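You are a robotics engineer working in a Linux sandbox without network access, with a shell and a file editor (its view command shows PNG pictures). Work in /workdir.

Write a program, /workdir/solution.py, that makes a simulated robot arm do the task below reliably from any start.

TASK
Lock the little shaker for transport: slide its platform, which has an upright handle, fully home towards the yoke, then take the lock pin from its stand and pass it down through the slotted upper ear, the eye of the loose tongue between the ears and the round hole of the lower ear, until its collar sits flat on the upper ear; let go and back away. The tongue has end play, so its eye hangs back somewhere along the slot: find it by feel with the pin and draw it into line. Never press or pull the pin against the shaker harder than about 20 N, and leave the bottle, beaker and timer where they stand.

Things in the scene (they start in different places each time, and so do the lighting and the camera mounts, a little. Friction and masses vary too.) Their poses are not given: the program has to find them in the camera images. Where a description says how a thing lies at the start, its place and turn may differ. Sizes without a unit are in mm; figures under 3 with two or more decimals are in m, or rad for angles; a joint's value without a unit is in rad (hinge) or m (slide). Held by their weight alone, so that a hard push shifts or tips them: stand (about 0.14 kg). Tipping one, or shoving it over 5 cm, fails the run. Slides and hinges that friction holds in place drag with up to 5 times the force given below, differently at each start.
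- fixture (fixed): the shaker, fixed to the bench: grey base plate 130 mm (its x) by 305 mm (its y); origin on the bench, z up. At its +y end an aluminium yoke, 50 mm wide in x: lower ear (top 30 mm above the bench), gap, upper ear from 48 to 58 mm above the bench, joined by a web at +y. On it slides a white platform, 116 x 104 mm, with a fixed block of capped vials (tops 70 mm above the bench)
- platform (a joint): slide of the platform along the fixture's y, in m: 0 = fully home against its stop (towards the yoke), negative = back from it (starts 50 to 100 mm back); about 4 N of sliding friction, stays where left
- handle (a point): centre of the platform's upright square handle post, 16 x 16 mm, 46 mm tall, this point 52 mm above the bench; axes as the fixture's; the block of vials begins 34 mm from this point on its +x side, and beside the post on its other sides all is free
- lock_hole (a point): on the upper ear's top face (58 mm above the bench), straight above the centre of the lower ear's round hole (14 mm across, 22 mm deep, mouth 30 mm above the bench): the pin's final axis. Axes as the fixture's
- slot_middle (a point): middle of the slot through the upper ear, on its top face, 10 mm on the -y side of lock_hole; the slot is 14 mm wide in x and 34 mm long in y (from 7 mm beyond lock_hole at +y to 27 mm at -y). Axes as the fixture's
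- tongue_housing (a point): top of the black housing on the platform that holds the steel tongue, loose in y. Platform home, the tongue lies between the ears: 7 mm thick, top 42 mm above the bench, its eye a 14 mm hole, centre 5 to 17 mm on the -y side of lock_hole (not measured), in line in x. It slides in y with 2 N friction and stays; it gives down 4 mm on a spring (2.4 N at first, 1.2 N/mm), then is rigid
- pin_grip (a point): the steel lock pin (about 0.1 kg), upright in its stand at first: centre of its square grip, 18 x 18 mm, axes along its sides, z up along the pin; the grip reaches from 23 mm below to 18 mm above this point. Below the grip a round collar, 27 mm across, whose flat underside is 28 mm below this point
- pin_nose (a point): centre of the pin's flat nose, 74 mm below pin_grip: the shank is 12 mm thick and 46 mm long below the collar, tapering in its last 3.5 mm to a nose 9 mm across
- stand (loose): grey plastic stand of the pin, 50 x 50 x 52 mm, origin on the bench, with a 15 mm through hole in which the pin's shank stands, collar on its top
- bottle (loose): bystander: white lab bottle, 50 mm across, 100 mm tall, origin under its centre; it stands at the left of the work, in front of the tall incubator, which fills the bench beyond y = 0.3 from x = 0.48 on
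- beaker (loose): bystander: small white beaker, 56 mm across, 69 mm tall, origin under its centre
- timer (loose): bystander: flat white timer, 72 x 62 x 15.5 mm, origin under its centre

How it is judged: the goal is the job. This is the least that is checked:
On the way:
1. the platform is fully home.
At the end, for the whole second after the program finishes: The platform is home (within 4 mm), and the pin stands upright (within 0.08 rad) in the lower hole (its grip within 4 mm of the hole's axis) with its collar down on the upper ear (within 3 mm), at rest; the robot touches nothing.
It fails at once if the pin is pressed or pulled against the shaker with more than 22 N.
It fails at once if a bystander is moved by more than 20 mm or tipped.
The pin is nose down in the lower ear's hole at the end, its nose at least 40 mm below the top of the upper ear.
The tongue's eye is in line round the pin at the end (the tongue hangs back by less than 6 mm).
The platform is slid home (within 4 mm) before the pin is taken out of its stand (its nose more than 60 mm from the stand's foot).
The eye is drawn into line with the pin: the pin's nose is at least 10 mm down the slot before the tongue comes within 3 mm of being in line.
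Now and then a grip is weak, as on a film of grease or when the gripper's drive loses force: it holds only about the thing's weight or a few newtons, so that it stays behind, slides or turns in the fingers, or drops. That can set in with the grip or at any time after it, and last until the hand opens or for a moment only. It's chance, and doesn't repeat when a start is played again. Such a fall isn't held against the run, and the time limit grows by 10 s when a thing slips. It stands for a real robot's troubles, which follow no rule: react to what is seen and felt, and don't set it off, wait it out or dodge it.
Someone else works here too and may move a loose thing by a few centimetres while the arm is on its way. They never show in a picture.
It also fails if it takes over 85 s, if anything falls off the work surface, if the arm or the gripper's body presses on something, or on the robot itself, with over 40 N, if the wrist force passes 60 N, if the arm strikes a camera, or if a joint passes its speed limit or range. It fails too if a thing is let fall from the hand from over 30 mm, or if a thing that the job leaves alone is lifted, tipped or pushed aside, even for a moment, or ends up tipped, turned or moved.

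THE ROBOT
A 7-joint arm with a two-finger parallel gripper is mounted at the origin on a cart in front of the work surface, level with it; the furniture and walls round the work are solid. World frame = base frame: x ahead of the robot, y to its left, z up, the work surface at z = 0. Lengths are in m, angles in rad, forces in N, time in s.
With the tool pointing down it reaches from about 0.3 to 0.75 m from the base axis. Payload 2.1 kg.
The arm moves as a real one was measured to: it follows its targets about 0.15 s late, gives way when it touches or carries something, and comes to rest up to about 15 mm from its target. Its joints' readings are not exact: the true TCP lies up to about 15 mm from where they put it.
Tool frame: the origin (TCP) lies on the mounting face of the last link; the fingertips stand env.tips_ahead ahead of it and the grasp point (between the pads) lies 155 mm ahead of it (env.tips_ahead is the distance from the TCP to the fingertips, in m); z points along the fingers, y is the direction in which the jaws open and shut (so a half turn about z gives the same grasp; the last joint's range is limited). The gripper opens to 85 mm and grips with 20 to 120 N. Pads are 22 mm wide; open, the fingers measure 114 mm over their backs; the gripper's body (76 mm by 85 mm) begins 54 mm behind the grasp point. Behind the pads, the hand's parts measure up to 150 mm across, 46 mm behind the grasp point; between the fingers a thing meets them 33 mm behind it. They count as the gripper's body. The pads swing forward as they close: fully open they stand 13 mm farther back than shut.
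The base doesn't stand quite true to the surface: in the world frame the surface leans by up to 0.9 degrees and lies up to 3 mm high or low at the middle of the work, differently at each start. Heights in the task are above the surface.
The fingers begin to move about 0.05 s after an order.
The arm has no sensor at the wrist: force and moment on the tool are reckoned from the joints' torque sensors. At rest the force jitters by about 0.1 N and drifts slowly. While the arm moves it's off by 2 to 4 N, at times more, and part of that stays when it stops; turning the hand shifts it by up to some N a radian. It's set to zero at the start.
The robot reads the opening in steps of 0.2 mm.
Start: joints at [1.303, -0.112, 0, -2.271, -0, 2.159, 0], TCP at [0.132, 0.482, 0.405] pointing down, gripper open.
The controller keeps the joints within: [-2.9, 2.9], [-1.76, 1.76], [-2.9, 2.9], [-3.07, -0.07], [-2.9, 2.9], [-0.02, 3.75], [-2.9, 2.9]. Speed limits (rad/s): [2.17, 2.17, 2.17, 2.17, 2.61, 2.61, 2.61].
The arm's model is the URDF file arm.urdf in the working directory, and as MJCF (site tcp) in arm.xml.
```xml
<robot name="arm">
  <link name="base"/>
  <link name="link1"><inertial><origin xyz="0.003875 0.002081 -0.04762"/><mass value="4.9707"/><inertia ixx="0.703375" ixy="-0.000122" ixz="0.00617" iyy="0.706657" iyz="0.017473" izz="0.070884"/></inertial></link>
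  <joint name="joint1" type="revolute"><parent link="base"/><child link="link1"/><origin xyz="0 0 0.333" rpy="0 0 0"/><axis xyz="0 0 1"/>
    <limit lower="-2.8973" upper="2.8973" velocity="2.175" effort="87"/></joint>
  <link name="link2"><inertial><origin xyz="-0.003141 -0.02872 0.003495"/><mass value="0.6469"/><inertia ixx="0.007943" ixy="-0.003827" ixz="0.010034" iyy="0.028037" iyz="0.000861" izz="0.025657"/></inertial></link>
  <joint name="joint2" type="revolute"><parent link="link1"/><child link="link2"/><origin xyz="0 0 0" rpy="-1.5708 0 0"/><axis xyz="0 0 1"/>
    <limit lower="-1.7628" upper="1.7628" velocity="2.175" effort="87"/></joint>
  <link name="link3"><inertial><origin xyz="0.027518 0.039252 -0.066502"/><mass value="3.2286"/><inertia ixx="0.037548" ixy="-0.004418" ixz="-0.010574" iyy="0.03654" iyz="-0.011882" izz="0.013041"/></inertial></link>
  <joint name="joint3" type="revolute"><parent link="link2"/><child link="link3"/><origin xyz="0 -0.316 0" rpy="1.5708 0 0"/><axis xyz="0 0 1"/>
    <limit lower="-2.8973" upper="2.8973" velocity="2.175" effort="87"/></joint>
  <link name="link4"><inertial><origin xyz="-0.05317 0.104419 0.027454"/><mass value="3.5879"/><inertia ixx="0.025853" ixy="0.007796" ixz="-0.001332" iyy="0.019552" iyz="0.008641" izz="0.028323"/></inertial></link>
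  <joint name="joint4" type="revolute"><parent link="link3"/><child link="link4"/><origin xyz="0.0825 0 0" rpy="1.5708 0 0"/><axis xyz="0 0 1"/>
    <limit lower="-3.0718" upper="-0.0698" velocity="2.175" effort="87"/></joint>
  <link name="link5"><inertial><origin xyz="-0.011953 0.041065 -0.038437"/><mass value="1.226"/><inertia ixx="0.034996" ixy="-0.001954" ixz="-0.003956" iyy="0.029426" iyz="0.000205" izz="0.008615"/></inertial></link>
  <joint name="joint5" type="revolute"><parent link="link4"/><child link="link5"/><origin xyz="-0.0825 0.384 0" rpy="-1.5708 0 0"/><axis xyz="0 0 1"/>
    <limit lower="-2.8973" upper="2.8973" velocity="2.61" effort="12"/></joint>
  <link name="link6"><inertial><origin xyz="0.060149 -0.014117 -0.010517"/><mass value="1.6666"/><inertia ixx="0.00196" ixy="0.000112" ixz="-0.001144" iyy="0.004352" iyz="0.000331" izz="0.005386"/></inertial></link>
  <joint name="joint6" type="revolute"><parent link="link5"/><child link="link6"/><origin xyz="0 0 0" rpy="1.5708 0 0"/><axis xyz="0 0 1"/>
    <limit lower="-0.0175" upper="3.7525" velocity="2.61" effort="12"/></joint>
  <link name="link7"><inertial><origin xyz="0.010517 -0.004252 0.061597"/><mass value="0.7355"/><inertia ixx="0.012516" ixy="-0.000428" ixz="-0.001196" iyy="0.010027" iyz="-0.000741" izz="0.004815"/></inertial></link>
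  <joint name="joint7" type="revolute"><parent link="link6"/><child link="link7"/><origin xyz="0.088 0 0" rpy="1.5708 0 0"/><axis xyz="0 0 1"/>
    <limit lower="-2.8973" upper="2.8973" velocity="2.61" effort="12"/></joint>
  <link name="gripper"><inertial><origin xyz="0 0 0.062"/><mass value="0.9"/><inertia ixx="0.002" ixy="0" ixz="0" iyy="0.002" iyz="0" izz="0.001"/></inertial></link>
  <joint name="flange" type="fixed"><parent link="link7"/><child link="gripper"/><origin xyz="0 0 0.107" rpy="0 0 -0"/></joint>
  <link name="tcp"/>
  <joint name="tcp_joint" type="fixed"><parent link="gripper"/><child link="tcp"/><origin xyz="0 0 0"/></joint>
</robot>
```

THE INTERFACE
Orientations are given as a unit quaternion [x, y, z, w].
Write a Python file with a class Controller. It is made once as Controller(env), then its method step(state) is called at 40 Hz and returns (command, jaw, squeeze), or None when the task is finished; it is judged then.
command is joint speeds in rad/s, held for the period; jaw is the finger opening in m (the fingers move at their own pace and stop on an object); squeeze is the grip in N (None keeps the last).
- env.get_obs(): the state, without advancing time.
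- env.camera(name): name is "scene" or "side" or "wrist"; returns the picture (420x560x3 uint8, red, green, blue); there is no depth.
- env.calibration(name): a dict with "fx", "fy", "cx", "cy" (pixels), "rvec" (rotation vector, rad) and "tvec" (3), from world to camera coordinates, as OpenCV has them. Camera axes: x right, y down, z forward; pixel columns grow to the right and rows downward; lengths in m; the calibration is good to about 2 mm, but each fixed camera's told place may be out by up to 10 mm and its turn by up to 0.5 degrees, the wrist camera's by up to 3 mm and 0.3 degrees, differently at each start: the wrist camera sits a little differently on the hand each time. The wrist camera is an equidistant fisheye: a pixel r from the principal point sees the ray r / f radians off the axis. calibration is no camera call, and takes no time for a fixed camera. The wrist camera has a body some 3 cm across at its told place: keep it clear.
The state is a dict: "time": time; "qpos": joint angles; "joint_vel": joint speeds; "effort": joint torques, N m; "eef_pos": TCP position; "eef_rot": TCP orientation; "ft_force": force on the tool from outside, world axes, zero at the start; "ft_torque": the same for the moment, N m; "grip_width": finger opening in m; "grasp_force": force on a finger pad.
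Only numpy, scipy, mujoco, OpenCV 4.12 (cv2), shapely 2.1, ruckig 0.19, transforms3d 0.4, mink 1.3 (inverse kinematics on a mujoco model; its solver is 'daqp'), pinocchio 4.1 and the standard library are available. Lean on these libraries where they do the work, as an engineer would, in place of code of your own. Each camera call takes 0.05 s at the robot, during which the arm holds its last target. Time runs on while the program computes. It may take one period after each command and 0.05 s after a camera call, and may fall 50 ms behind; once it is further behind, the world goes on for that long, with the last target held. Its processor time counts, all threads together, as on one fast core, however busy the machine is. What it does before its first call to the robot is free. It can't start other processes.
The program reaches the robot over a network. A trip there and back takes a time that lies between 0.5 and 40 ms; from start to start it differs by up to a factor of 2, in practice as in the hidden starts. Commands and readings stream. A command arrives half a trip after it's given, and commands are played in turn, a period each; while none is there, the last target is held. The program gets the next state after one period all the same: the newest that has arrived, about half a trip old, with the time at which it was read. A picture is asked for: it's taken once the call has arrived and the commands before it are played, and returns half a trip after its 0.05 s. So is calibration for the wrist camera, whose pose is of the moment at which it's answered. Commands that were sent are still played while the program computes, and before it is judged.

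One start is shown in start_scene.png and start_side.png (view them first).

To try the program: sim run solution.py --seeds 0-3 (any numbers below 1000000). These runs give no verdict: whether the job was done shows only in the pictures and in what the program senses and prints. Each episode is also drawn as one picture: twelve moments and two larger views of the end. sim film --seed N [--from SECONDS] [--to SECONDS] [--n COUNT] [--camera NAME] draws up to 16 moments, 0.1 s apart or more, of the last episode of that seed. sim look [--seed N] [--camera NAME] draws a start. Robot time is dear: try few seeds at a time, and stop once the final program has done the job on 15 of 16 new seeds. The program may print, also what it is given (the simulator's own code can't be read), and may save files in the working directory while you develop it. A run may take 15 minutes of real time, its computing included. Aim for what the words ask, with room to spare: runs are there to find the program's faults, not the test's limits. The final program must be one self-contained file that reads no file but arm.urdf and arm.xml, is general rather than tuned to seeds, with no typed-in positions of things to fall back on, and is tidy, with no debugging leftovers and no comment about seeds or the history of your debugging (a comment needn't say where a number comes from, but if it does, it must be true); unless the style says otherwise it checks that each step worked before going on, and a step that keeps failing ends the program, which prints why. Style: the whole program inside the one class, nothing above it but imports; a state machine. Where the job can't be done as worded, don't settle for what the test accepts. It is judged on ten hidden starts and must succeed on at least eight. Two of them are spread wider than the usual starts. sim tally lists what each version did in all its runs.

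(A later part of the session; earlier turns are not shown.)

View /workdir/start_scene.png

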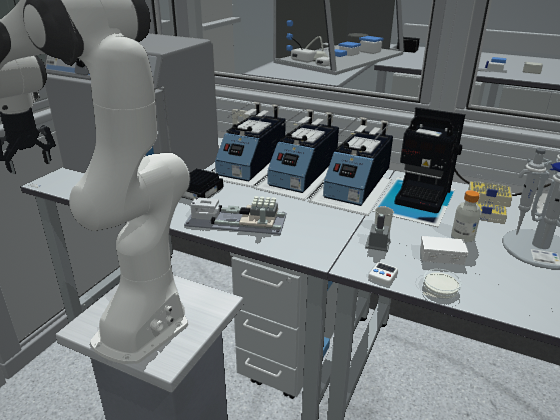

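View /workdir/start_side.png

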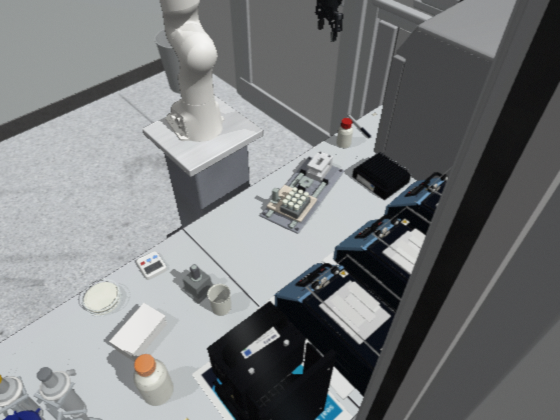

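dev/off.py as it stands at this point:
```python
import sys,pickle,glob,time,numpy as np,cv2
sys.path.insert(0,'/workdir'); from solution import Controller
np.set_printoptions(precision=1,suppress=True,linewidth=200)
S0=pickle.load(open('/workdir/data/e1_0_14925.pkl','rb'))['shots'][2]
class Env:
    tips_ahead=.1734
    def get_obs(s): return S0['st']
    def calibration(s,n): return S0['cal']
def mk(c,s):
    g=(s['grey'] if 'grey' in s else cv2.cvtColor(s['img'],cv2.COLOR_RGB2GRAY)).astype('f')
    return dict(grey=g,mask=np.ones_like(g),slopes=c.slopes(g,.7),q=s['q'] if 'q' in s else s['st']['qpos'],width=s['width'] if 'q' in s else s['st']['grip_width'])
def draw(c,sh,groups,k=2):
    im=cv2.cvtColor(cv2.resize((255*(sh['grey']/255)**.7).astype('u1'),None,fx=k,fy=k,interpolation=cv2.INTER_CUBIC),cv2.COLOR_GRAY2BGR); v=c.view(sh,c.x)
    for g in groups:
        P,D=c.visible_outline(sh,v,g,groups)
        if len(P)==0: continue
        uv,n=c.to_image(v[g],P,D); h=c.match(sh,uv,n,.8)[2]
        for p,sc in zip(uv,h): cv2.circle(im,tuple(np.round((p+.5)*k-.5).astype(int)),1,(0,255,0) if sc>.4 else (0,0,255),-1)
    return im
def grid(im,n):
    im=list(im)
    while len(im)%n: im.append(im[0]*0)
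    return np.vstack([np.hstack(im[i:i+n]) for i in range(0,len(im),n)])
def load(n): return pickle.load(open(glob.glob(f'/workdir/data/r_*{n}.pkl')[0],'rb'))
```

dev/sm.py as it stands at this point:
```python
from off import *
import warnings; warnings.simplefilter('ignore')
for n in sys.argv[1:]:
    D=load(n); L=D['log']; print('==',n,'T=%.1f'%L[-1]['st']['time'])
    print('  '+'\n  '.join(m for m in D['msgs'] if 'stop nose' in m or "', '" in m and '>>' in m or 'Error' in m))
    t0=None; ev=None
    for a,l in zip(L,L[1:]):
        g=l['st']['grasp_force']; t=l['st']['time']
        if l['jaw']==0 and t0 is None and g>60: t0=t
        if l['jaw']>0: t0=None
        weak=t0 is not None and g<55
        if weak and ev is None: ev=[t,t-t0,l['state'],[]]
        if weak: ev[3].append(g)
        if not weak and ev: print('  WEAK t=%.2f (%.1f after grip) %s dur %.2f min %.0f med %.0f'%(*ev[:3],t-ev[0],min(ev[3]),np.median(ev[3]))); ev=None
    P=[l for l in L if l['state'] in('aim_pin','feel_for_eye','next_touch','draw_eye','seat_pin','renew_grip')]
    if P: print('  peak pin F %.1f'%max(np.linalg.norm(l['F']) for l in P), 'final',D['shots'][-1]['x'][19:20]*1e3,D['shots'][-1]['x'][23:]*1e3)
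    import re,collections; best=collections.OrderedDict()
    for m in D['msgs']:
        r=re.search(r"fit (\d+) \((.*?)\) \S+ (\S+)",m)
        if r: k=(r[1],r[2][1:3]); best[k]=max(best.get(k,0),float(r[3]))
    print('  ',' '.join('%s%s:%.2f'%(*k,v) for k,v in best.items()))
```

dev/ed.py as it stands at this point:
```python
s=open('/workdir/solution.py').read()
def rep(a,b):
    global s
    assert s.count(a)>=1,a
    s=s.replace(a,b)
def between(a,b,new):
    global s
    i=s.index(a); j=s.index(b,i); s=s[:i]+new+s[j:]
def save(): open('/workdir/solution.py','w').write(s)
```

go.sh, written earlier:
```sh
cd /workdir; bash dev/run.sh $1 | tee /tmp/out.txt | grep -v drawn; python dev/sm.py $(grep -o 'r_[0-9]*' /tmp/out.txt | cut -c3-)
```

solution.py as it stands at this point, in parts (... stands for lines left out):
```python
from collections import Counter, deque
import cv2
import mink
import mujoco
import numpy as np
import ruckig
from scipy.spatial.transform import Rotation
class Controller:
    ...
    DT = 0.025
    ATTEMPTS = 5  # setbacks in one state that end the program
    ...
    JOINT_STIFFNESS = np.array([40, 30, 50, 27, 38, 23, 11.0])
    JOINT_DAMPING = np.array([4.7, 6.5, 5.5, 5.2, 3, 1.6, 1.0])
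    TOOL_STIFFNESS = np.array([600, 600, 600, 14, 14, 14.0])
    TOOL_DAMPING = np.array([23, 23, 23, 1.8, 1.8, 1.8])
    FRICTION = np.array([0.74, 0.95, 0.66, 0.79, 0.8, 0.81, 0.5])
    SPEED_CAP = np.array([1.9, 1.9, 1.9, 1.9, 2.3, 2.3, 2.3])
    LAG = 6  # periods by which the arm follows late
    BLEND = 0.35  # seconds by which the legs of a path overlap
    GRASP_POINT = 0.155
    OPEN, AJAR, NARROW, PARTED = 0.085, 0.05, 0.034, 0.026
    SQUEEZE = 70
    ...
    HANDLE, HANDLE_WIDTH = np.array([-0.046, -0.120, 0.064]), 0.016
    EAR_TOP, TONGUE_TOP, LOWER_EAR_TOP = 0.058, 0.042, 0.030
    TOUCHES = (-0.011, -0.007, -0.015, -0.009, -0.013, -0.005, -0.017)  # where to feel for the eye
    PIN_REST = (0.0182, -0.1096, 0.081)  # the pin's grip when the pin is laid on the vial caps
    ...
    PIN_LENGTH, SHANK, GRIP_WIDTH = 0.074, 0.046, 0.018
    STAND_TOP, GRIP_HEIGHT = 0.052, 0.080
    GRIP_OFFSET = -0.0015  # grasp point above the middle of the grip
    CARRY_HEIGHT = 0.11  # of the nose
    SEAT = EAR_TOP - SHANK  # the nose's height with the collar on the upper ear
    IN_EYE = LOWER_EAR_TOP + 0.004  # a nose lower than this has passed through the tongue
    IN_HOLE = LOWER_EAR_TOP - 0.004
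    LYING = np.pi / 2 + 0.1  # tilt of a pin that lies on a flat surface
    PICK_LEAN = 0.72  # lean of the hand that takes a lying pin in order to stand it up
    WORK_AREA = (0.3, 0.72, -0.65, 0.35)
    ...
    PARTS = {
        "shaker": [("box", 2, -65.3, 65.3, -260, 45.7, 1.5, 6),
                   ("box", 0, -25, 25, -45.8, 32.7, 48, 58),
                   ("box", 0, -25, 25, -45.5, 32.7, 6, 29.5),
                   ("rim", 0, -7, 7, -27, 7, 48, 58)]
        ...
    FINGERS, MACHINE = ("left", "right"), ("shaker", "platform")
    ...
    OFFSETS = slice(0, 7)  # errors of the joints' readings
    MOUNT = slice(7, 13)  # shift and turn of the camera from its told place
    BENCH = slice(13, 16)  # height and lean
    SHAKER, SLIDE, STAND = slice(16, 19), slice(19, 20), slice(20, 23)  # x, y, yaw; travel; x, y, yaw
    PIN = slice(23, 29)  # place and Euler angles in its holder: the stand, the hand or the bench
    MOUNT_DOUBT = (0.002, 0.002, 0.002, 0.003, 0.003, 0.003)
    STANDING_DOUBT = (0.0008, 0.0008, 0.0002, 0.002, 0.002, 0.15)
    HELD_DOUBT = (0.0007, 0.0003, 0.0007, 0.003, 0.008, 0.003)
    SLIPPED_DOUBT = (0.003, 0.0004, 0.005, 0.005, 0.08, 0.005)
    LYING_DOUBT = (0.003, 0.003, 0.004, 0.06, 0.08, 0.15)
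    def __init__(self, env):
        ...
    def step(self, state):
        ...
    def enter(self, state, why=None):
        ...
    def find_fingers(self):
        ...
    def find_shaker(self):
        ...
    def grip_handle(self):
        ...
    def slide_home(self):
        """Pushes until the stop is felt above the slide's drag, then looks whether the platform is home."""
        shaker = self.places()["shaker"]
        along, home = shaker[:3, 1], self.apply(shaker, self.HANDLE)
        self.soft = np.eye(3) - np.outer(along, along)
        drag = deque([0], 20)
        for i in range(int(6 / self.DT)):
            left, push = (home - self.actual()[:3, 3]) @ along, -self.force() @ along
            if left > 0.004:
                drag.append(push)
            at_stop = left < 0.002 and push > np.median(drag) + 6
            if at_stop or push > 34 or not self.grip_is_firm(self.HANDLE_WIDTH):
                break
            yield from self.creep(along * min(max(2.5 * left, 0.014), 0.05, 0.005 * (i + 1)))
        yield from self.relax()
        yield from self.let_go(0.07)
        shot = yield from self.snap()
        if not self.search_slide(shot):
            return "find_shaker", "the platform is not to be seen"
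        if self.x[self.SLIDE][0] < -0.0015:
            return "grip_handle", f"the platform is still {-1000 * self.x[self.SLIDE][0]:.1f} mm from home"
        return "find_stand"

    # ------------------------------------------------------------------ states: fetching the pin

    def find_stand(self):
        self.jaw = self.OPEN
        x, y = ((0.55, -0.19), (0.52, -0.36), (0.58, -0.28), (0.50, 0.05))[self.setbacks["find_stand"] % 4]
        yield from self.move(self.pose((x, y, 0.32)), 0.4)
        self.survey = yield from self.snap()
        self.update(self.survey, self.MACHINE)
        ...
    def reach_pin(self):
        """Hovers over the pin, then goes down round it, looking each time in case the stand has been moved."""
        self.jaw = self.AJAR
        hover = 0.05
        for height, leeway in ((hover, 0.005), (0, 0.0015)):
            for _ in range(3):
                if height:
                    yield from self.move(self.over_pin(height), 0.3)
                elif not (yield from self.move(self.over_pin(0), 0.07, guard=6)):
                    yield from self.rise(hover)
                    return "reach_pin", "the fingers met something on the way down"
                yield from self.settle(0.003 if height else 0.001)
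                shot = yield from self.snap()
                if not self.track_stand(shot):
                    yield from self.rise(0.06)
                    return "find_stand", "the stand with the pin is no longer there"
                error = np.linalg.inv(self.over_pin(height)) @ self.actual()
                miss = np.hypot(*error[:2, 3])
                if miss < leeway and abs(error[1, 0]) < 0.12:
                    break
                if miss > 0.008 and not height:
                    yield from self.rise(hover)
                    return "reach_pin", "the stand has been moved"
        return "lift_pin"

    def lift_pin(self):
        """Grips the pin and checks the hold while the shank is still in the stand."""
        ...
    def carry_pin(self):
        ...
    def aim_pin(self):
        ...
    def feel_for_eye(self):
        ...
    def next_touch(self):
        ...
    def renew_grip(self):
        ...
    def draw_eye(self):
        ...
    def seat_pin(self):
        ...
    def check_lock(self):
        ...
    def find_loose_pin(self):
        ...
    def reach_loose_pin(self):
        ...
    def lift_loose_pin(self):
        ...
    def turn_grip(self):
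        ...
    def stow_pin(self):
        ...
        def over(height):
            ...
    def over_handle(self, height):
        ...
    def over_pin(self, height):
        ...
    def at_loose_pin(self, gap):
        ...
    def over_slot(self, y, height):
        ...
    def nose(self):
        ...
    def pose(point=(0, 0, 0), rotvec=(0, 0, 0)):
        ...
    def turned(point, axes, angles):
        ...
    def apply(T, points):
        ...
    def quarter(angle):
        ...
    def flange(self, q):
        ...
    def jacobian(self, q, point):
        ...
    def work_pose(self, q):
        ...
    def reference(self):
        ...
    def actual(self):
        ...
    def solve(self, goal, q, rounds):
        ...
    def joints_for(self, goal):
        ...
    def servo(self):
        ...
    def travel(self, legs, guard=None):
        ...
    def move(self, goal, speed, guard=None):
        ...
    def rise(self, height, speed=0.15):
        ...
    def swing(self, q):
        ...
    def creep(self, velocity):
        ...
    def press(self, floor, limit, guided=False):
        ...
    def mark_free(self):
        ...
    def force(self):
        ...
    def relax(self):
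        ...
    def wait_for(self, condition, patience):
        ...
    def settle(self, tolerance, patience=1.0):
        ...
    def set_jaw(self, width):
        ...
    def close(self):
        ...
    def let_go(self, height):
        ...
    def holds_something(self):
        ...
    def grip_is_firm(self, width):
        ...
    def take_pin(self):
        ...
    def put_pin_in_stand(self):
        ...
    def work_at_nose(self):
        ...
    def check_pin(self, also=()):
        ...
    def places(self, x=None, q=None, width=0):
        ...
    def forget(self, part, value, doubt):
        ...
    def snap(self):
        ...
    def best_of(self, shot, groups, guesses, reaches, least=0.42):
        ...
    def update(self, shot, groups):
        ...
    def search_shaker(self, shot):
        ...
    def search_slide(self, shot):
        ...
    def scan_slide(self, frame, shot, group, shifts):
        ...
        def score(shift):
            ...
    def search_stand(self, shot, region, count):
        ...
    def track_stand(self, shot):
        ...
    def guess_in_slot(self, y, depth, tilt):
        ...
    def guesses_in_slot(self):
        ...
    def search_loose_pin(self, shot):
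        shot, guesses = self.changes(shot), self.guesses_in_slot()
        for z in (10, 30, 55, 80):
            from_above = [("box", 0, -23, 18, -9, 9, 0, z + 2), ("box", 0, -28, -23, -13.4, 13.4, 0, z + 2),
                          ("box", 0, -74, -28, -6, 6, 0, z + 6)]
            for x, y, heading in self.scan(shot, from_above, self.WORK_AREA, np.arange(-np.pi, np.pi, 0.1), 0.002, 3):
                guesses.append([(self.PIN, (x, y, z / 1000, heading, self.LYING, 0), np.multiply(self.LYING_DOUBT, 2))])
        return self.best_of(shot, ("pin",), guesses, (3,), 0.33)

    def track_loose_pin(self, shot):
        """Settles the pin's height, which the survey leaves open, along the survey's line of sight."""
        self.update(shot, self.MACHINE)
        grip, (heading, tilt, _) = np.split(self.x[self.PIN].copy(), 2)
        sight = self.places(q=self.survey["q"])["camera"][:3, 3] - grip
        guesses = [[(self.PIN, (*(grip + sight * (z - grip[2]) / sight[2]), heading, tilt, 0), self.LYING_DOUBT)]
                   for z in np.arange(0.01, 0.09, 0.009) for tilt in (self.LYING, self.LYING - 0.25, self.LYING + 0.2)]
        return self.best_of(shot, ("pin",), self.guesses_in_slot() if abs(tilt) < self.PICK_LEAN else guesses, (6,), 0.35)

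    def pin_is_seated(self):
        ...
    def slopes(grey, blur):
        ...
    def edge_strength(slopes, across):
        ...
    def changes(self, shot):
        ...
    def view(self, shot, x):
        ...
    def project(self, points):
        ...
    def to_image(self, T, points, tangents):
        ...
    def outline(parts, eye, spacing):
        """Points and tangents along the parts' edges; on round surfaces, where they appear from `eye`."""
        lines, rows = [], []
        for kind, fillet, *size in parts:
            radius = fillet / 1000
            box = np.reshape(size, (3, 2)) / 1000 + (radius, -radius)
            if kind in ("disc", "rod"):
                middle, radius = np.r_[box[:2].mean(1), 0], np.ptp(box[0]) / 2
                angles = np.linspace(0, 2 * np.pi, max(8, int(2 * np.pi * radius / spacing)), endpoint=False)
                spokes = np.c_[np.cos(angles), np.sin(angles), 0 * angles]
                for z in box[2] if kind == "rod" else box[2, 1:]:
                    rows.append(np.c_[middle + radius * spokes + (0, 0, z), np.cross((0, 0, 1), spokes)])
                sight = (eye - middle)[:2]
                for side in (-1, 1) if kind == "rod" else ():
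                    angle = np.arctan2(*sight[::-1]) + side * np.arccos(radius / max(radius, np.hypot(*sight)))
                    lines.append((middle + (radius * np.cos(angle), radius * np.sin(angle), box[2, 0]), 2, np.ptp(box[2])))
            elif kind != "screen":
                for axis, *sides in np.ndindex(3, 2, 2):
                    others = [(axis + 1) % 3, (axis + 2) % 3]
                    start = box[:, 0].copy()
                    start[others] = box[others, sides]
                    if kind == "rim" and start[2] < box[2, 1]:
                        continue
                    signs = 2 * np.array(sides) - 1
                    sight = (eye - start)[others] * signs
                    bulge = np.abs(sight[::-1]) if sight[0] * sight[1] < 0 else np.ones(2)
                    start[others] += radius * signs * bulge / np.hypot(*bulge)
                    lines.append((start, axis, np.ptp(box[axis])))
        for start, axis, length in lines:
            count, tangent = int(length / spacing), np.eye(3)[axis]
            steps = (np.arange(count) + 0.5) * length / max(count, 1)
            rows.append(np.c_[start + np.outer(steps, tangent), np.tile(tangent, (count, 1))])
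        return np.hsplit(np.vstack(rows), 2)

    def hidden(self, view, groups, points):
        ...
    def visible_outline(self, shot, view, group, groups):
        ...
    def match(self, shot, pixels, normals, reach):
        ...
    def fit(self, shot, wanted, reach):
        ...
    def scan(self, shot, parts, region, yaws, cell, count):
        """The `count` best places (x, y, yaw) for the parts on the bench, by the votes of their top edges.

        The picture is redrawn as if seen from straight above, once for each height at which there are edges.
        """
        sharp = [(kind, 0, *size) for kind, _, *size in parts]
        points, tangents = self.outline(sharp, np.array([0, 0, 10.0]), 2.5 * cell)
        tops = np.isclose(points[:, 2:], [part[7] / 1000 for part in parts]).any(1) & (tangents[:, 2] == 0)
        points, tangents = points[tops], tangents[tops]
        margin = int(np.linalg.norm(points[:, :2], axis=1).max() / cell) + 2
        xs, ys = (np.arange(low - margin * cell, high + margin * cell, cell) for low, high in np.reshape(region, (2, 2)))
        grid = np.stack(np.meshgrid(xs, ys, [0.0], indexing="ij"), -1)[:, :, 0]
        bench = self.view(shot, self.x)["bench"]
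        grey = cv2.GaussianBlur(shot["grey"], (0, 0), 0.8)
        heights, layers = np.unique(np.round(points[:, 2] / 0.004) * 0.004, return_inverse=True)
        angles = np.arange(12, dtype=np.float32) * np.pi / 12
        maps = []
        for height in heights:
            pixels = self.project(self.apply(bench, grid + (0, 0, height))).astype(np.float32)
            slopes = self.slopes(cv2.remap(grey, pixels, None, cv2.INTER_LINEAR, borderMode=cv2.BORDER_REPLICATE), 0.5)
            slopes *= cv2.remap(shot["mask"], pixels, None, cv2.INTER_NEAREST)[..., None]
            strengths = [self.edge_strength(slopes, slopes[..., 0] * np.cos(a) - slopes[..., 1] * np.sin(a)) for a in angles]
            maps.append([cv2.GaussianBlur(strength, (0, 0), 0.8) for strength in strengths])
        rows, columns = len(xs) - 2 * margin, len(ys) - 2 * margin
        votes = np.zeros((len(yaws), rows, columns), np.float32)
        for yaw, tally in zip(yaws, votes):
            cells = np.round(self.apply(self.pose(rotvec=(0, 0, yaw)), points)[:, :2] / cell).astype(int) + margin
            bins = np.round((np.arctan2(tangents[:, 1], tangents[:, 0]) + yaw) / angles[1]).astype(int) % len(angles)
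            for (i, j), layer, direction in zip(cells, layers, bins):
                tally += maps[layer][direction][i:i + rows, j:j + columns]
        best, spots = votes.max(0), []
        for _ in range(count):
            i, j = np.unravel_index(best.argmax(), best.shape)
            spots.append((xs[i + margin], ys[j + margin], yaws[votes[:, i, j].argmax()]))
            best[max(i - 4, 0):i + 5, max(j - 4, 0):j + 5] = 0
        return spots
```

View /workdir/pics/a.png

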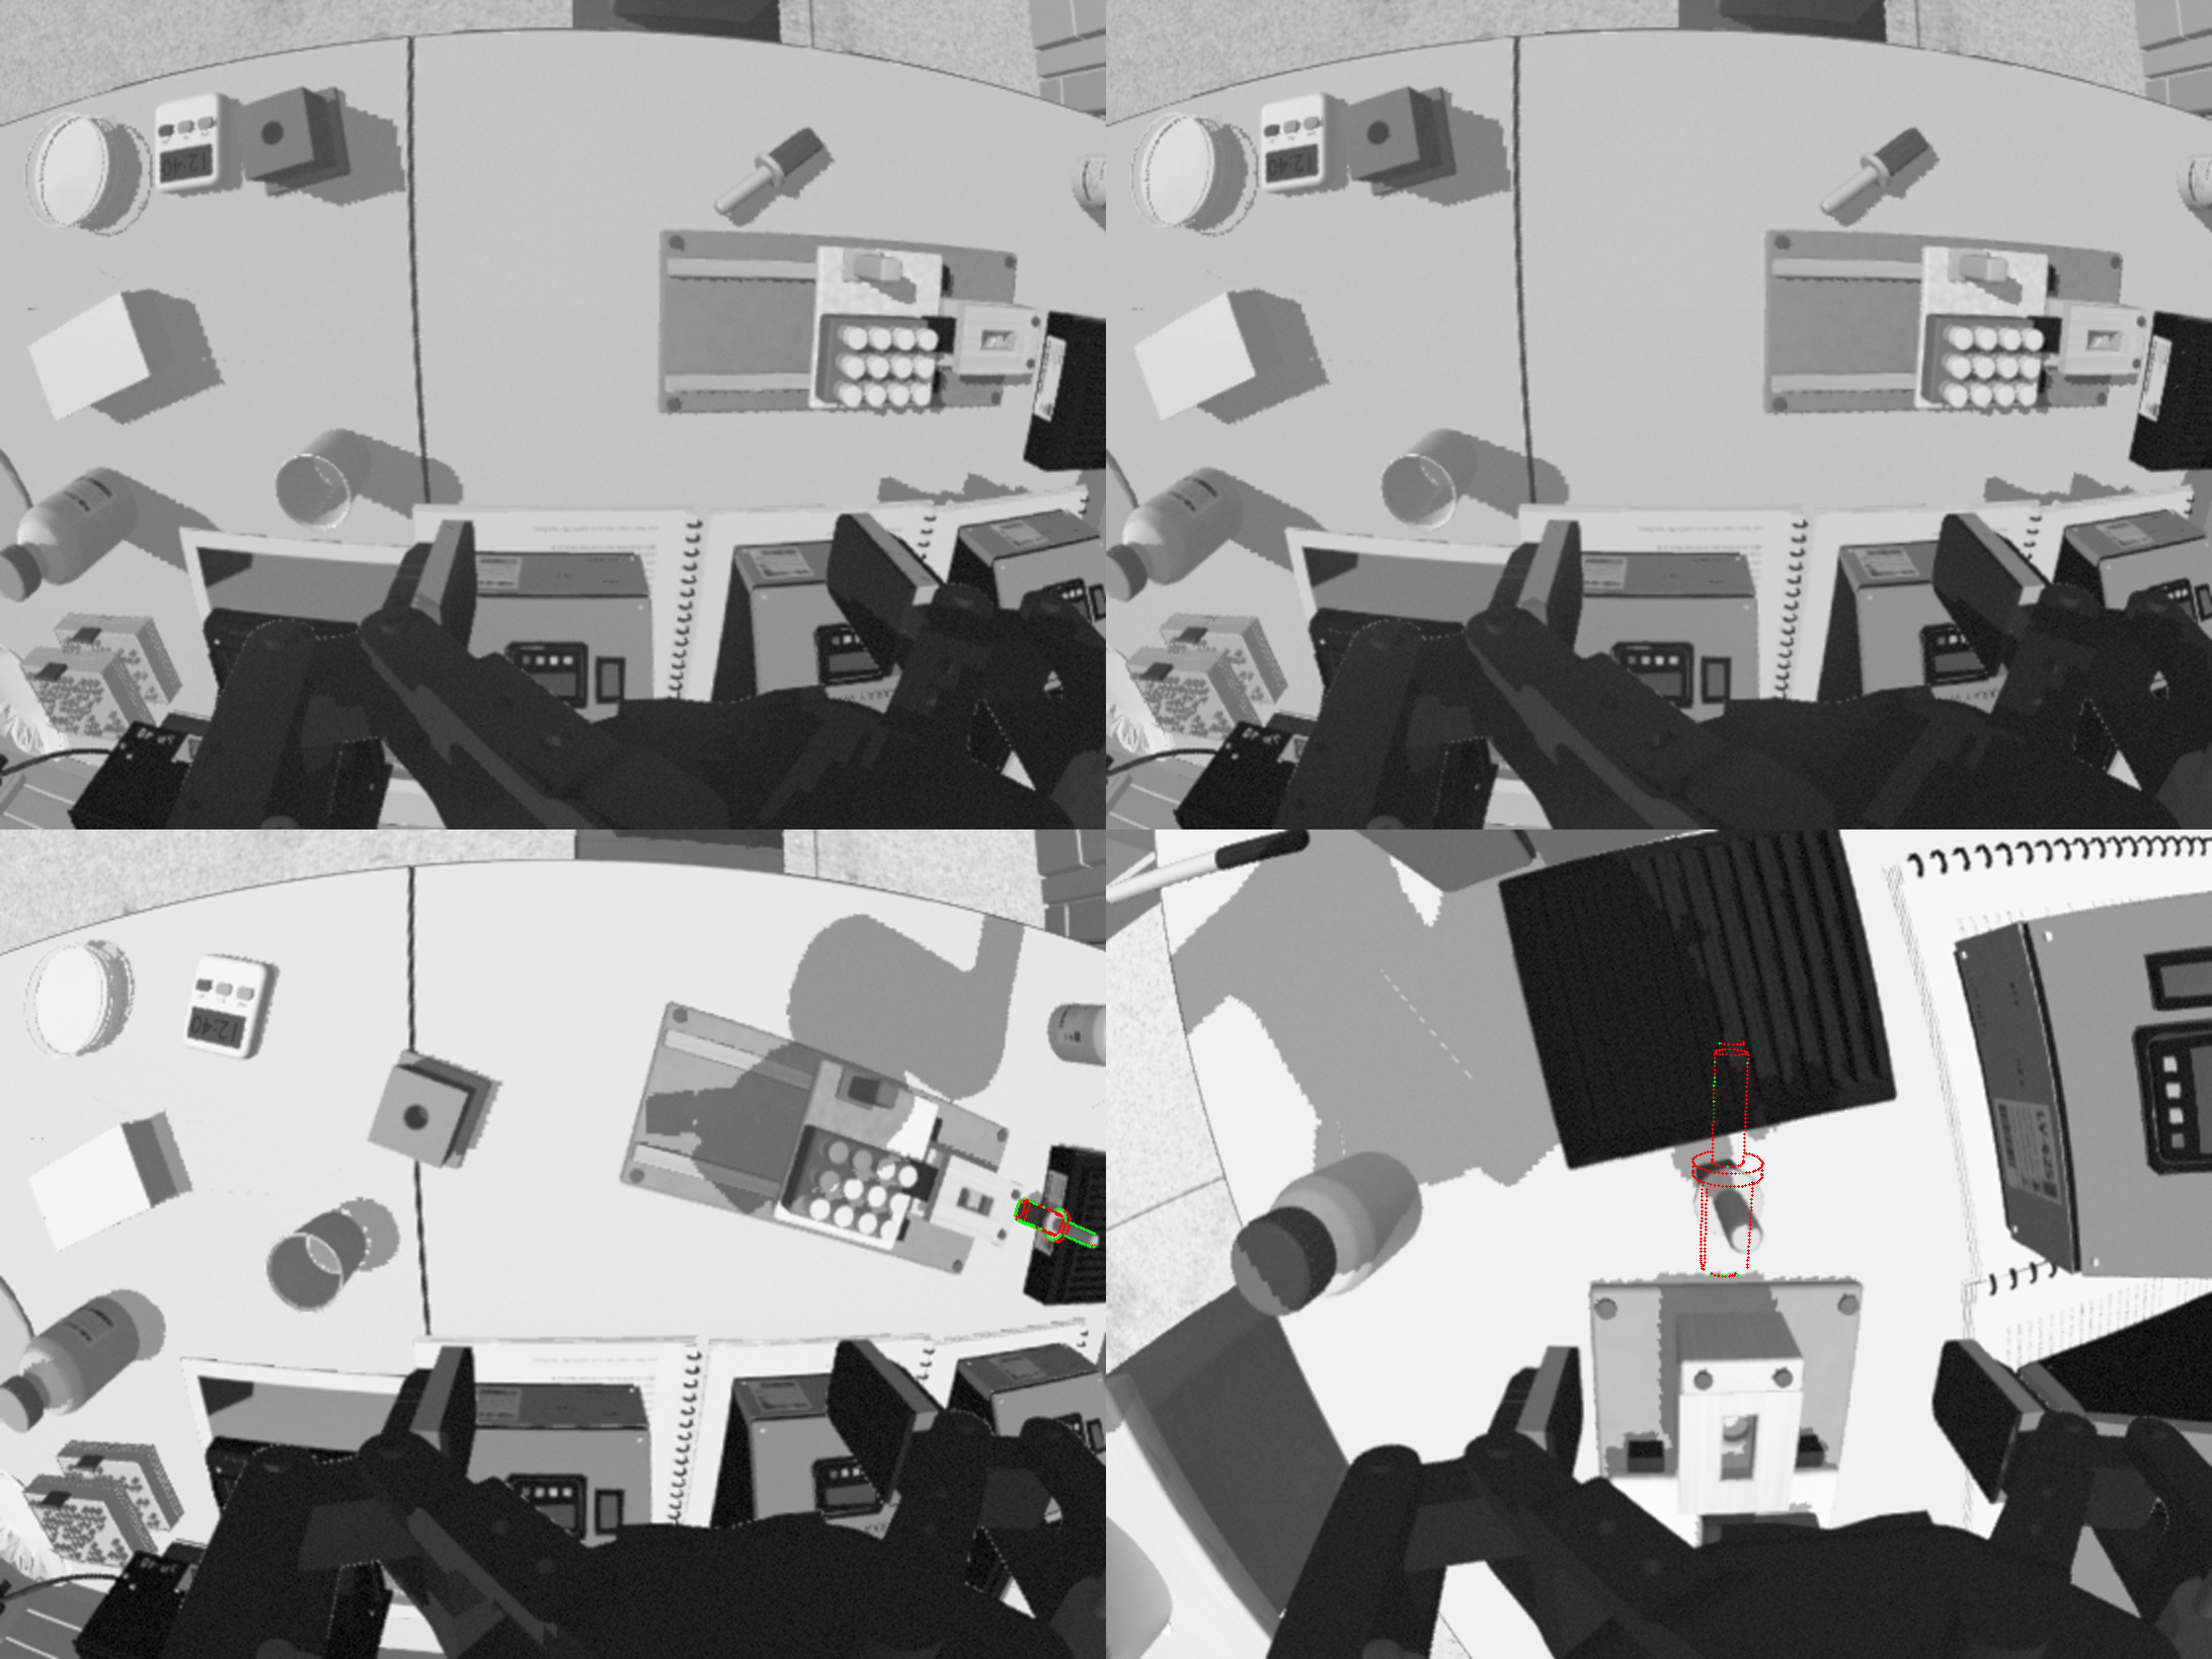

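```bash
cd /workdir && sed -i 's/guesses, (3,), 0.33)/guesses, (3,), 0.25)/' solution.py && cat > dev/t13.py <<'E'
from off import *
for f in sorted(glob.glob('data/r_*')):
    D=pickle.load(open(f,'rb')); S=[s for s in D['shots'] if s['state'] in('find_stand','reach_pin') and 'x' in s and len(s['x'])==29][:4]
    if len(S)>1: print(f[-9:-4],[tuple(np.round((b['x'][20:23]-a['x'][20:23])*1e3).astype(int).tolist()) for a,b in zip(S,S[1:])])
E
python dev/t13.py
cat > dev/slip.txt <<'E'

_Dev=Controller
class Controller(_Dev):
    def step(s,st):
        r=super().step(st)
        if not hasattr(s,'_at'): s._at=np.random.default_rng().uniform(-.5,5); s._t=None
        if s.state=='aim_pin' and s._t is None: s._t=st['time']+s._at+3; print('slip at',s._t)
        if r and s._t and 0<st['time']-s._t<.2:
            if not hasattr(s,'_p'): s._p=1; print('slip in',s.state,s.nose()*1e3)
            r=(r[0],.0195,r[2])
        return r
E
cat > dev/runs.sh <<'E'
cd /workdir; cat solution.py dev/wrap.txt dev/slip.txt > dev/d.py; sim run dev/d.py --seeds $1 | tee /tmp/out.txt | grep -v drawn;  python dev/sm.py $(grep -o 'r_[0-9]*' /tmp/out.txt | cut -c3-)
E
bash dev/runs.sh 22-25
```

```text
81030 [(0, 0, 7), (0, 0, -1)]
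81173 [(0, 0, 0), (0, 0, -1)]
81627 [(0, 0, 1), (0, 0, 1)]
53794 [(0, 0, -3), (0, 0, 1), (0, 0, 0)]
53907 [(0, 0, 3), (0, 0, -1)]
54060 [(-1, 0, -3), (0, 0, 1)]
54801 [(0, 0, -1), (0, 0, 2), (0, 0, -7)]
00831 [(0, 0, -1), (0, 0, -2)]
08032 [(0, 0, -2), (0, 0, 2)]
88063 [(0, 0, -2), (0, 0, 3), (0, 0, 0)]
89377 [(0, 0, -2), (0, 0, -1), (0, 0, 0)]
90836 [(0, 1, 0), (0, 0, 0), (0, 0, 0)]
91370 [(1, 0, 2), (0, 0, 3), (0, 1, -4)]
46793 [(0, 0, -7), (0, 0, 3)]
47083 [(-1, -1, 5), (0, 0, 1)]
47292 [(1, 0, 5), (0, 0, 3)]
48427 [(0, 0, -3), (0, 0, 0), (3, 1, 25)]
57257 [(-1, 0, 1), (0, 0, 1), (-1, -2, -5)]
57788 [(0, 0, -5), (0, 0, 4), (0, 0, -1)]
59699 [(0, 0, -1), (0, 0, 0), (11, 8, 429)]
59810 [(1, 0, 4), (0, 0, 2), (1, 4, 4)]
07053 [(-1, 0, 5), (0, 0, -2), (0, 0, 3)]
07564 [(-1, 0, 3), (0, 0, -1), (0, 0, 3)]
07616 [(0, 0, -3), (0, 0, 0)]
08778 [(0, 0, -5), (0, 0, 3)]
83149 [(0, 1, -9), (0, 0, 0), (0, 0, 1)]
83916 [(0, 0, -12), (0, 0, 1)]
83944 [(0, 0, -1), (0, 0, 2), (3, 3, 4)]
84062 [(0, 0, -5), (0, 0, -7), (1, 2, 10)]
seed 22: ran (38.28 s, 3.88 s of it while the program computed)
  peaks (forces smoothed over 0.04 s; joint_speed as a share of its limit): {'wrist_N': 17.69, 'joint_speed': 0.56}
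  printed:
    data/r_16944981.pkl
    slip at 26.34434966666866
    slip in feel_for_eye [ -0.  -11.   61.8]
    27.4 s, feel_for_eye: the pin has slipped in the fingers
    The shaker is locked.
seed 23: ran (45.52 s, 3.3 s of it while the program computed)
  peaks (forces smoothed over 0.04 s; joint_speed as a share of its limit): {'wrist_N': 17.44, 'joint_speed': 0.56}
  printed:
    data/r_16945339.pkl
    slip at 28.306149699335542
    slip in feel_for_eye [-0.1 -7.  46.6]
    29.6 s, feel_for_eye: the pin has slipped in the fingers
    The shaker is locked.
seed 24: ran (41.5 s, 3.6 s of it while the program computed)
  peaks (forces smoothed over 0.04 s; joint_speed as a share of its limit): {'wrist_N': 20.13, 'joint_speed': 0.56}
  printed:
    data/r_16944349.pkl
    slip at 29.48420517039614
    slip in next_touch [-0.2 -9.8 45.9]
    31.6 s, feel_for_eye: the pin has slipped in the fingers
    The shaker is locked.
seed 25: ran (37.79 s, 4.11 s of it while the program computed)
  peaks (forces smoothed over 0.04 s; joint_speed as a share of its limit): {'wrist_N': 17.9, 'joint_speed': 0.56}
  printed:
    data/r_16945298.pkl
    slip at 26.095217540852175
    slip in feel_for_eye [ -0.2 -10.9  58.3]
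    27.1 s, feel_for_eye: the pin has slipped in the fingers
    The shaker is locked.
4 run
== 16944981 T=36.6
  9.7   stop nose [ -44.6 -118.2   64. ] F [  3.4 -15.4  -1.5]
  27.0   stop nose [  1.8 -10.9  59.4] F [-0.5 -0.5  7.3]
  27.4 >> ('renew_grip', 'the pin has slipped in the fingers')
  32.5   stop nose [ 0.3 -0.1 31.6] F [ 0.8 -3.  -2.8]
  34.5   stop nose [ 0.8  0.1 12.3] F [-0.9  1.7  7.4]
  WEAK t=26.45 (7.0 after grip) feel_for_eye dur 0.23 min 0 med 0
  peak pin F 9.0 final [0.5] [ 558.6  127.8   86.  1666.4   -4.2   53.4]
   0le:0.45 1sh:0.71 2sh:0.64 3sh:0.63 4sh:0.69 4st:0.69 5st:0.68 6st:0.70 7st:0.69 8pi:0.60 9sh:0.73 9pi:0.71 10sh:0.71 10pi:0.64 11pi:0.55 12pi:0.50 13pi:0.52 14sh:0.71 14pi:0.60
== 16945339 T=43.9
  9.3   stop nose [ -44.9 -119.2   64.3] F [ -1.6 -14.3  -0.8]
  26.4   stop nose [  0.6 -10.7  36.8] F [-1.5 -0.4  7.1]
  29.2   stop nose [ 0.6 -6.7 42.4] F [-0.4  0.7  7. ]
  29.6 >> ('renew_grip', 'the pin has slipped in the fingers')
  33.3   stop nose [ 0.4 -6.7 38.5] F [-1.4 -0.7  7.1]
  36.7   stop nose [ -0.  -15.5  32. ] F [ 1.4 -2.3  0.5]
  39.8   stop nose [ 0.4 -0.2 31.4] F [ 0.3 -2.2  1.1]
  41.8   stop nose [ 0.8  0.4 12.2] F [-0.1  0.6  7.2]
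  WEAK t=28.38 (10.6 after grip) feel_for_eye dur 0.23 min 0 med 0
  peak pin F 9.2 final [0.8] [ 546.5  127.9   85.8 1336.     4.9   35.9]
   0le:0.44 1sh:0.70 2sh:0.60 3sh:0.62 4sh:0.74 4st:0.75 5st:0.72 6st:0.69 7pi:0.59 8sh:0.69 8pi:0.66 9sh:0.66 9pi:0.61 10pi:0.59 11pi:0.48 12pi:0.50 13pi:0.49 14pi:0.45 15pi:0.51 16sh:0.66 16pi:0.56
== 16944349 T=39.9
  10.2   stop nose [ -45.6 -118.9   64.4] F [ -0.5 -17.8   1.3]
  28.1   stop nose [  0.7 -10.8  36. ] F [-1.4  0.1  7.1]
  31.2   stop nose [ 0.5 -7.3 46.3] F [-0.3 -0.4  7.1]
  31.6 >> ('renew_grip', 'the pin has slipped in the fingers')
  35.7   stop nose [ 0.5 -0.2 31.5] F [ 2.1 -2.5 -1.5]
  37.7   stop nose [ 1.5 -0.1 12.3] F [-1.7  0.7  7.1]
  WEAK t=29.57 (10.6 after grip) next_touch dur 0.22 min 0 med 0
  peak pin F 8.8 final [0.5] [ 472.7  119.2   85.2 1578.8   -3.8   47. ]
   0le:0.49 1sh:0.74 2sh:0.61 3sh:0.63 4sh:0.73 4st:0.66 5st:0.71 6st:0.71 7pi:0.56 8sh:0.69 8pi:0.68 9sh:0.68 9pi:0.64 10pi:0.57 11pi:0.53 12pi:0.50 13pi:0.55 14sh:0.69 14pi:0.61
== 16945298 T=36.1
  10.0   stop nose [ -45.1 -118.    64.3] F [  1.2 -16.9  -0.7]
  26.7   stop nose [  1.6 -10.3  54.5] F [-1.1  0.4  7.1]
  27.1 >> ('renew_grip', 'the pin has slipped in the fingers')
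  32.1   stop nose [-0.2 -0.2 31.9] F [-1.5 -2.8 -1.5]
  34.0   stop nose [-0.1  0.1 11.8] F [ 0.4 -0.8  7.1]
  WEAK t=26.19 (7.4 after grip) feel_for_eye dur 0.25 min 0 med 0
  peak pin F 8.8 final [0.6] [ 563.4  116.1   85.  1498.1   -5.8    3.8]
   0le:0.47 1sh:0.66 2sh:0.58 3sh:0.62 4sh:0.65 4st:0.70 5st:0.71 6st:0.68 7pi:0.57 8sh:0.69 8pi:0.68 9sh:0.67 9pi:0.62 10pi:0.48 11pi:0.40 12pi:0.49 13sh:0.66 13pi:0.62
```

```bash
cd /workdir && cat > dev/slip.txt <<'E'

_Dev=Controller
class Controller(_Dev):
    def shift(s):
        a=np.random.default_rng().uniform(0,6.28); s.x[20:22]+=.04*np.array([np.cos(a),np.sin(a)]); print('shift',a,s.state); s._done=1
    def enter(s,*a):
        if not hasattr(s,'_late'): s._late=np.random.default_rng().random()<.5; s._done=0
        if a[0]=='reach_pin' and not s._late and not s._done: s.shift()
        if a[0]=='aim_pin': return False
        return super().enter(*a)
    def move(s,goal,speed,guard=None):
        if s.state=='reach_pin' and guard and not s._done:
            s.shift(); yield from super().move(s.over_pin(.05),.3); goal=s.over_pin(0)
        return (yield from super().move(goal,speed,guard))
E
bash dev/runs.sh 26-29
```

```text
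seed 26: ran (27.51 s, 3.01 s of it while the program computed)
  peaks (forces smoothed over 0.04 s; joint_speed as a share of its limit): {'wrist_N': 19.96, 'joint_speed': 0.56}
  printed:
    data/r_17054123.pkl
    shift 0.791603528873066 reach_pin
    19.0 s, reach_pin: the stand has been moved
seed 27: ran (27.48 s, 3.08 s of it while the program computed)
  peaks (forces smoothed over 0.04 s; joint_speed as a share of its limit): {'wrist_N': 20.6, 'joint_speed': 0.56}
  printed:
    data/r_17053654.pkl
    shift 5.9348878427835 reach_pin
    19.3 s, reach_pin: the stand has been moved
seed 28: ran (29.82 s, 3.18 s of it while the program computed)
  peaks (forces smoothed over 0.04 s; joint_speed as a share of its limit): {'wrist_N': 15.64, 'joint_speed': 0.59}
  printed:
    data/r_17053052.pkl
    shift 3.3932497265404686 reach_pin
    21.5 s, reach_pin: the stand has been moved
seed 29: ran (28.83 s, 3.29 s of it while the program computed)
  peaks (forces smoothed over 0.04 s; joint_speed as a share of its limit): {'wrist_N': 19.21, 'joint_speed': 0.56}
  printed:
    data/r_17052861.pkl
    shift 3.5024223304007065 reach_pin
    20.4 s, reach_pin: the stand has been moved
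4 run
== 17054123 T=26.2
  9.3   stop nose [ -45.5 -118.8   64.3] F [  4.2 -18.9  -4.7]
  19.0 >> ('reach_pin', 'the stand has been moved')
   0le:0.48 1sh:0.75 2sh:0.60 3sh:0.65 4sh:0.73 4st:0.69 5st:0.71 6st:0.75 7st:0.71 8st:0.71 9pi:0.55
== 17053654 T=26.2
  9.4   stop nose [ -45.6 -119.7   64.7] F [ -3.7 -19.7   3.7]
  19.3 >> ('reach_pin', 'the stand has been moved')
   0le:0.45 1sh:0.70 2sh:0.60 3sh:0.63 4sh:0.75 4st:0.62 5st:0.70 6st:0.71 7st:0.69 8st:0.67 9pi:0.54
== 17053052 T=28.5
  10.4   stop nose [ -45.3 -119.    64.6] F [ -3.6 -14.1  -0.9]
  21.5 >> ('reach_pin', 'the stand has been moved')
   0le:0.48 1sh:0.69 2sh:0.60 3sh:0.59 4sh:0.75 4st:0.69 5st:0.70 6st:0.72 7st:0.55 8st:0.71 9st:0.70 10pi:0.58
== 17052861 T=27.5
  9.6   stop nose [ -45.4 -118.2   64.4] F [ -1.2 -17.1  -0.2]
  20.4 >> ('reach_pin', 'the stand has been moved')
   0le:0.46 1sh:0.74 2sh:0.60 3sh:0.65 4sh:0.69 4st:0.64 5st:0.70 6st:0.73 7st:0.58 8st:0.73 9st:0.70 10pi:0.57
```

```bash
cd /workdir && cat > dev/p42.py <<'E'
from ed import *
rep('''                    return "reach_pin", "the stand has been moved"
''','''                    return "reach_pin", "the stand has been moved"
            else:
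                yield from self.rise(hover - height)
                return "reach_pin", "the hand does not come to rest square over the pin"
''')
rep('''        return self.best_of(shot, ("pin",), self.guesses_in_slot() if abs(tilt) < self.PICK_LEAN else guesses, (6,), 0.35)
''','''        standing = abs(tilt) < self.PICK_LEAN
        return self.best_of(shot, ("pin",), self.guesses_in_slot() if standing else guesses, (6,), 0.35)
''')
rep('''                    lines.append((middle + (radius * np.cos(angle), radius * np.sin(angle), box[2, 0]), 2, np.ptp(box[2])))
''','''                    foot = middle + (radius * np.cos(angle), radius * np.sin(angle), box[2, 0])
                    lines.append((foot, 2, np.ptp(box[2])))
''')
rep('''np.arange(low - margin * cell, high + margin * cell, cell) for low, high in np.reshape(region, (2, 2)))''','''np.arange(low - margin * cell, high + margin * cell, cell) for low, high in (region[:2], region[2:]))''')
rep('''            strengths = [self.edge_strength(slopes, slopes[..., 0] * np.cos(a) - slopes[..., 1] * np.sin(a)) for a in angles]
''','''            strengths = [self.edge_strength(slopes, slopes[..., 0] * np.cos(a) - slopes[..., 1] * np.sin(a))
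                         for a in angles]
''')
save()
E
python dev/p42.py; awk 'length>120{print FILENAME": "FNR}' solution.py; grep -n -i "seed\|debug\|todo" solution.py; md5sum solution.py; sim run solution.py --seeds 100-103
```

```text
11a164eadb37615a255518cbe49e3862  solution.py
seed 100: ran (38.09 s, 3.18 s of it while the program computed)
  peaks (forces smoothed over 0.04 s; joint_speed as a share of its limit): {'wrist_N': 20.09, 'joint_speed': 0.56}
  printed:
    The shaker is locked.
seed 101: ran (37.82 s, 3.12 s of it while the program computed)
  peaks (forces smoothed over 0.04 s; joint_speed as a share of its limit): {'wrist_N': 18.07, 'joint_speed': 0.56}
  printed:
    The shaker is locked.
seed 102: ran (35.15 s, 3.1 s of it while the program computed)
  peaks (forces smoothed over 0.04 s; joint_speed as a share of its limit): {'wrist_N': 19.75, 'joint_speed': 0.61}
  printed:
    The shaker is locked.
seed 103: ran (51.38 s, 3.89 s of it while the program computed)
  peaks (forces smoothed over 0.04 s; joint_speed as a share of its limit): {'wrist_N': 20.68, 'joint_speed': 0.56}
  printed:
    23.4 s, lift_pin: the pin slipped as it was lifted
    31.1 s, lift_pin: the pin slipped as it was lifted
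    The shaker is locked.
seed 100 drawn, picture: /workdir/pics/film_47_100.png
seed 101 drawn, picture: /workdir/pics/film_47_101.png
seed 102 drawn, picture: /workdir/pics/film_47_102.png
seed 103 drawn, picture: /workdir/pics/film_47_103.png
4 run
```

```bash
cd /workdir && sim film --seed 103 --from 21.5 --to 32 --n 16 --camera wrist; cp pics/film_47_103.png /tmp/f103.png; bash dev/go.sh 103
```

```text
picture: /workdir/pics/part_0_103.png
seed 103: ran (43.61 s, 3.65 s of it while the program computed)
  peaks (forces smoothed over 0.04 s; joint_speed as a share of its limit): {'wrist_N': 20.71, 'joint_speed': 0.56}
  printed:
    data/r_17220655.pkl
    23.3 s, lift_pin: the pin slipped as it was lifted
    The shaker is locked.
1 run
== 17220655 T=42.0
  10.2   stop nose [ -45.1 -118.8   64. ] F [  5.3 -17.8  -5.6]
  21.9   stop nose [ -27.4 -480.7    7.8] F [-1.  -1.1  0.5]
  23.3 >> ('reach_pin', 'the pin slipped as it was lifted')
  35.4   stop nose [  0.2 -11.   31.9] F [ 0.1 -0.9  0.6]
  37.8   stop nose [ 1.2 -0.2 31.7] F [-0.1 -2.5  0. ]
  39.8   stop nose [ 1.6 -0.1 11.8] F [-1.7  0.2  7.1]
  WEAK t=19.82 (0.9 after grip) lift_pin dur 0.12 min 7 med 8
  peak pin F 8.5 final [0.5] [ 484.4   75.    85.2 1792.8   -4.9   29.6]
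   0le:0.44 1sh:0.69 2sh:0.64 3sh:0.63 4sh:0.70 4st:0.68 5st:0.75 6st:0.72 7pi:0.49 8st:0.74 9st:0.72 10pi:0.47 11sh:0.73 11pi:0.61 12sh:0.72 12pi:0.58 13pi:0.47 14pi:0.50 15sh:0.72 15pi:0.60
```

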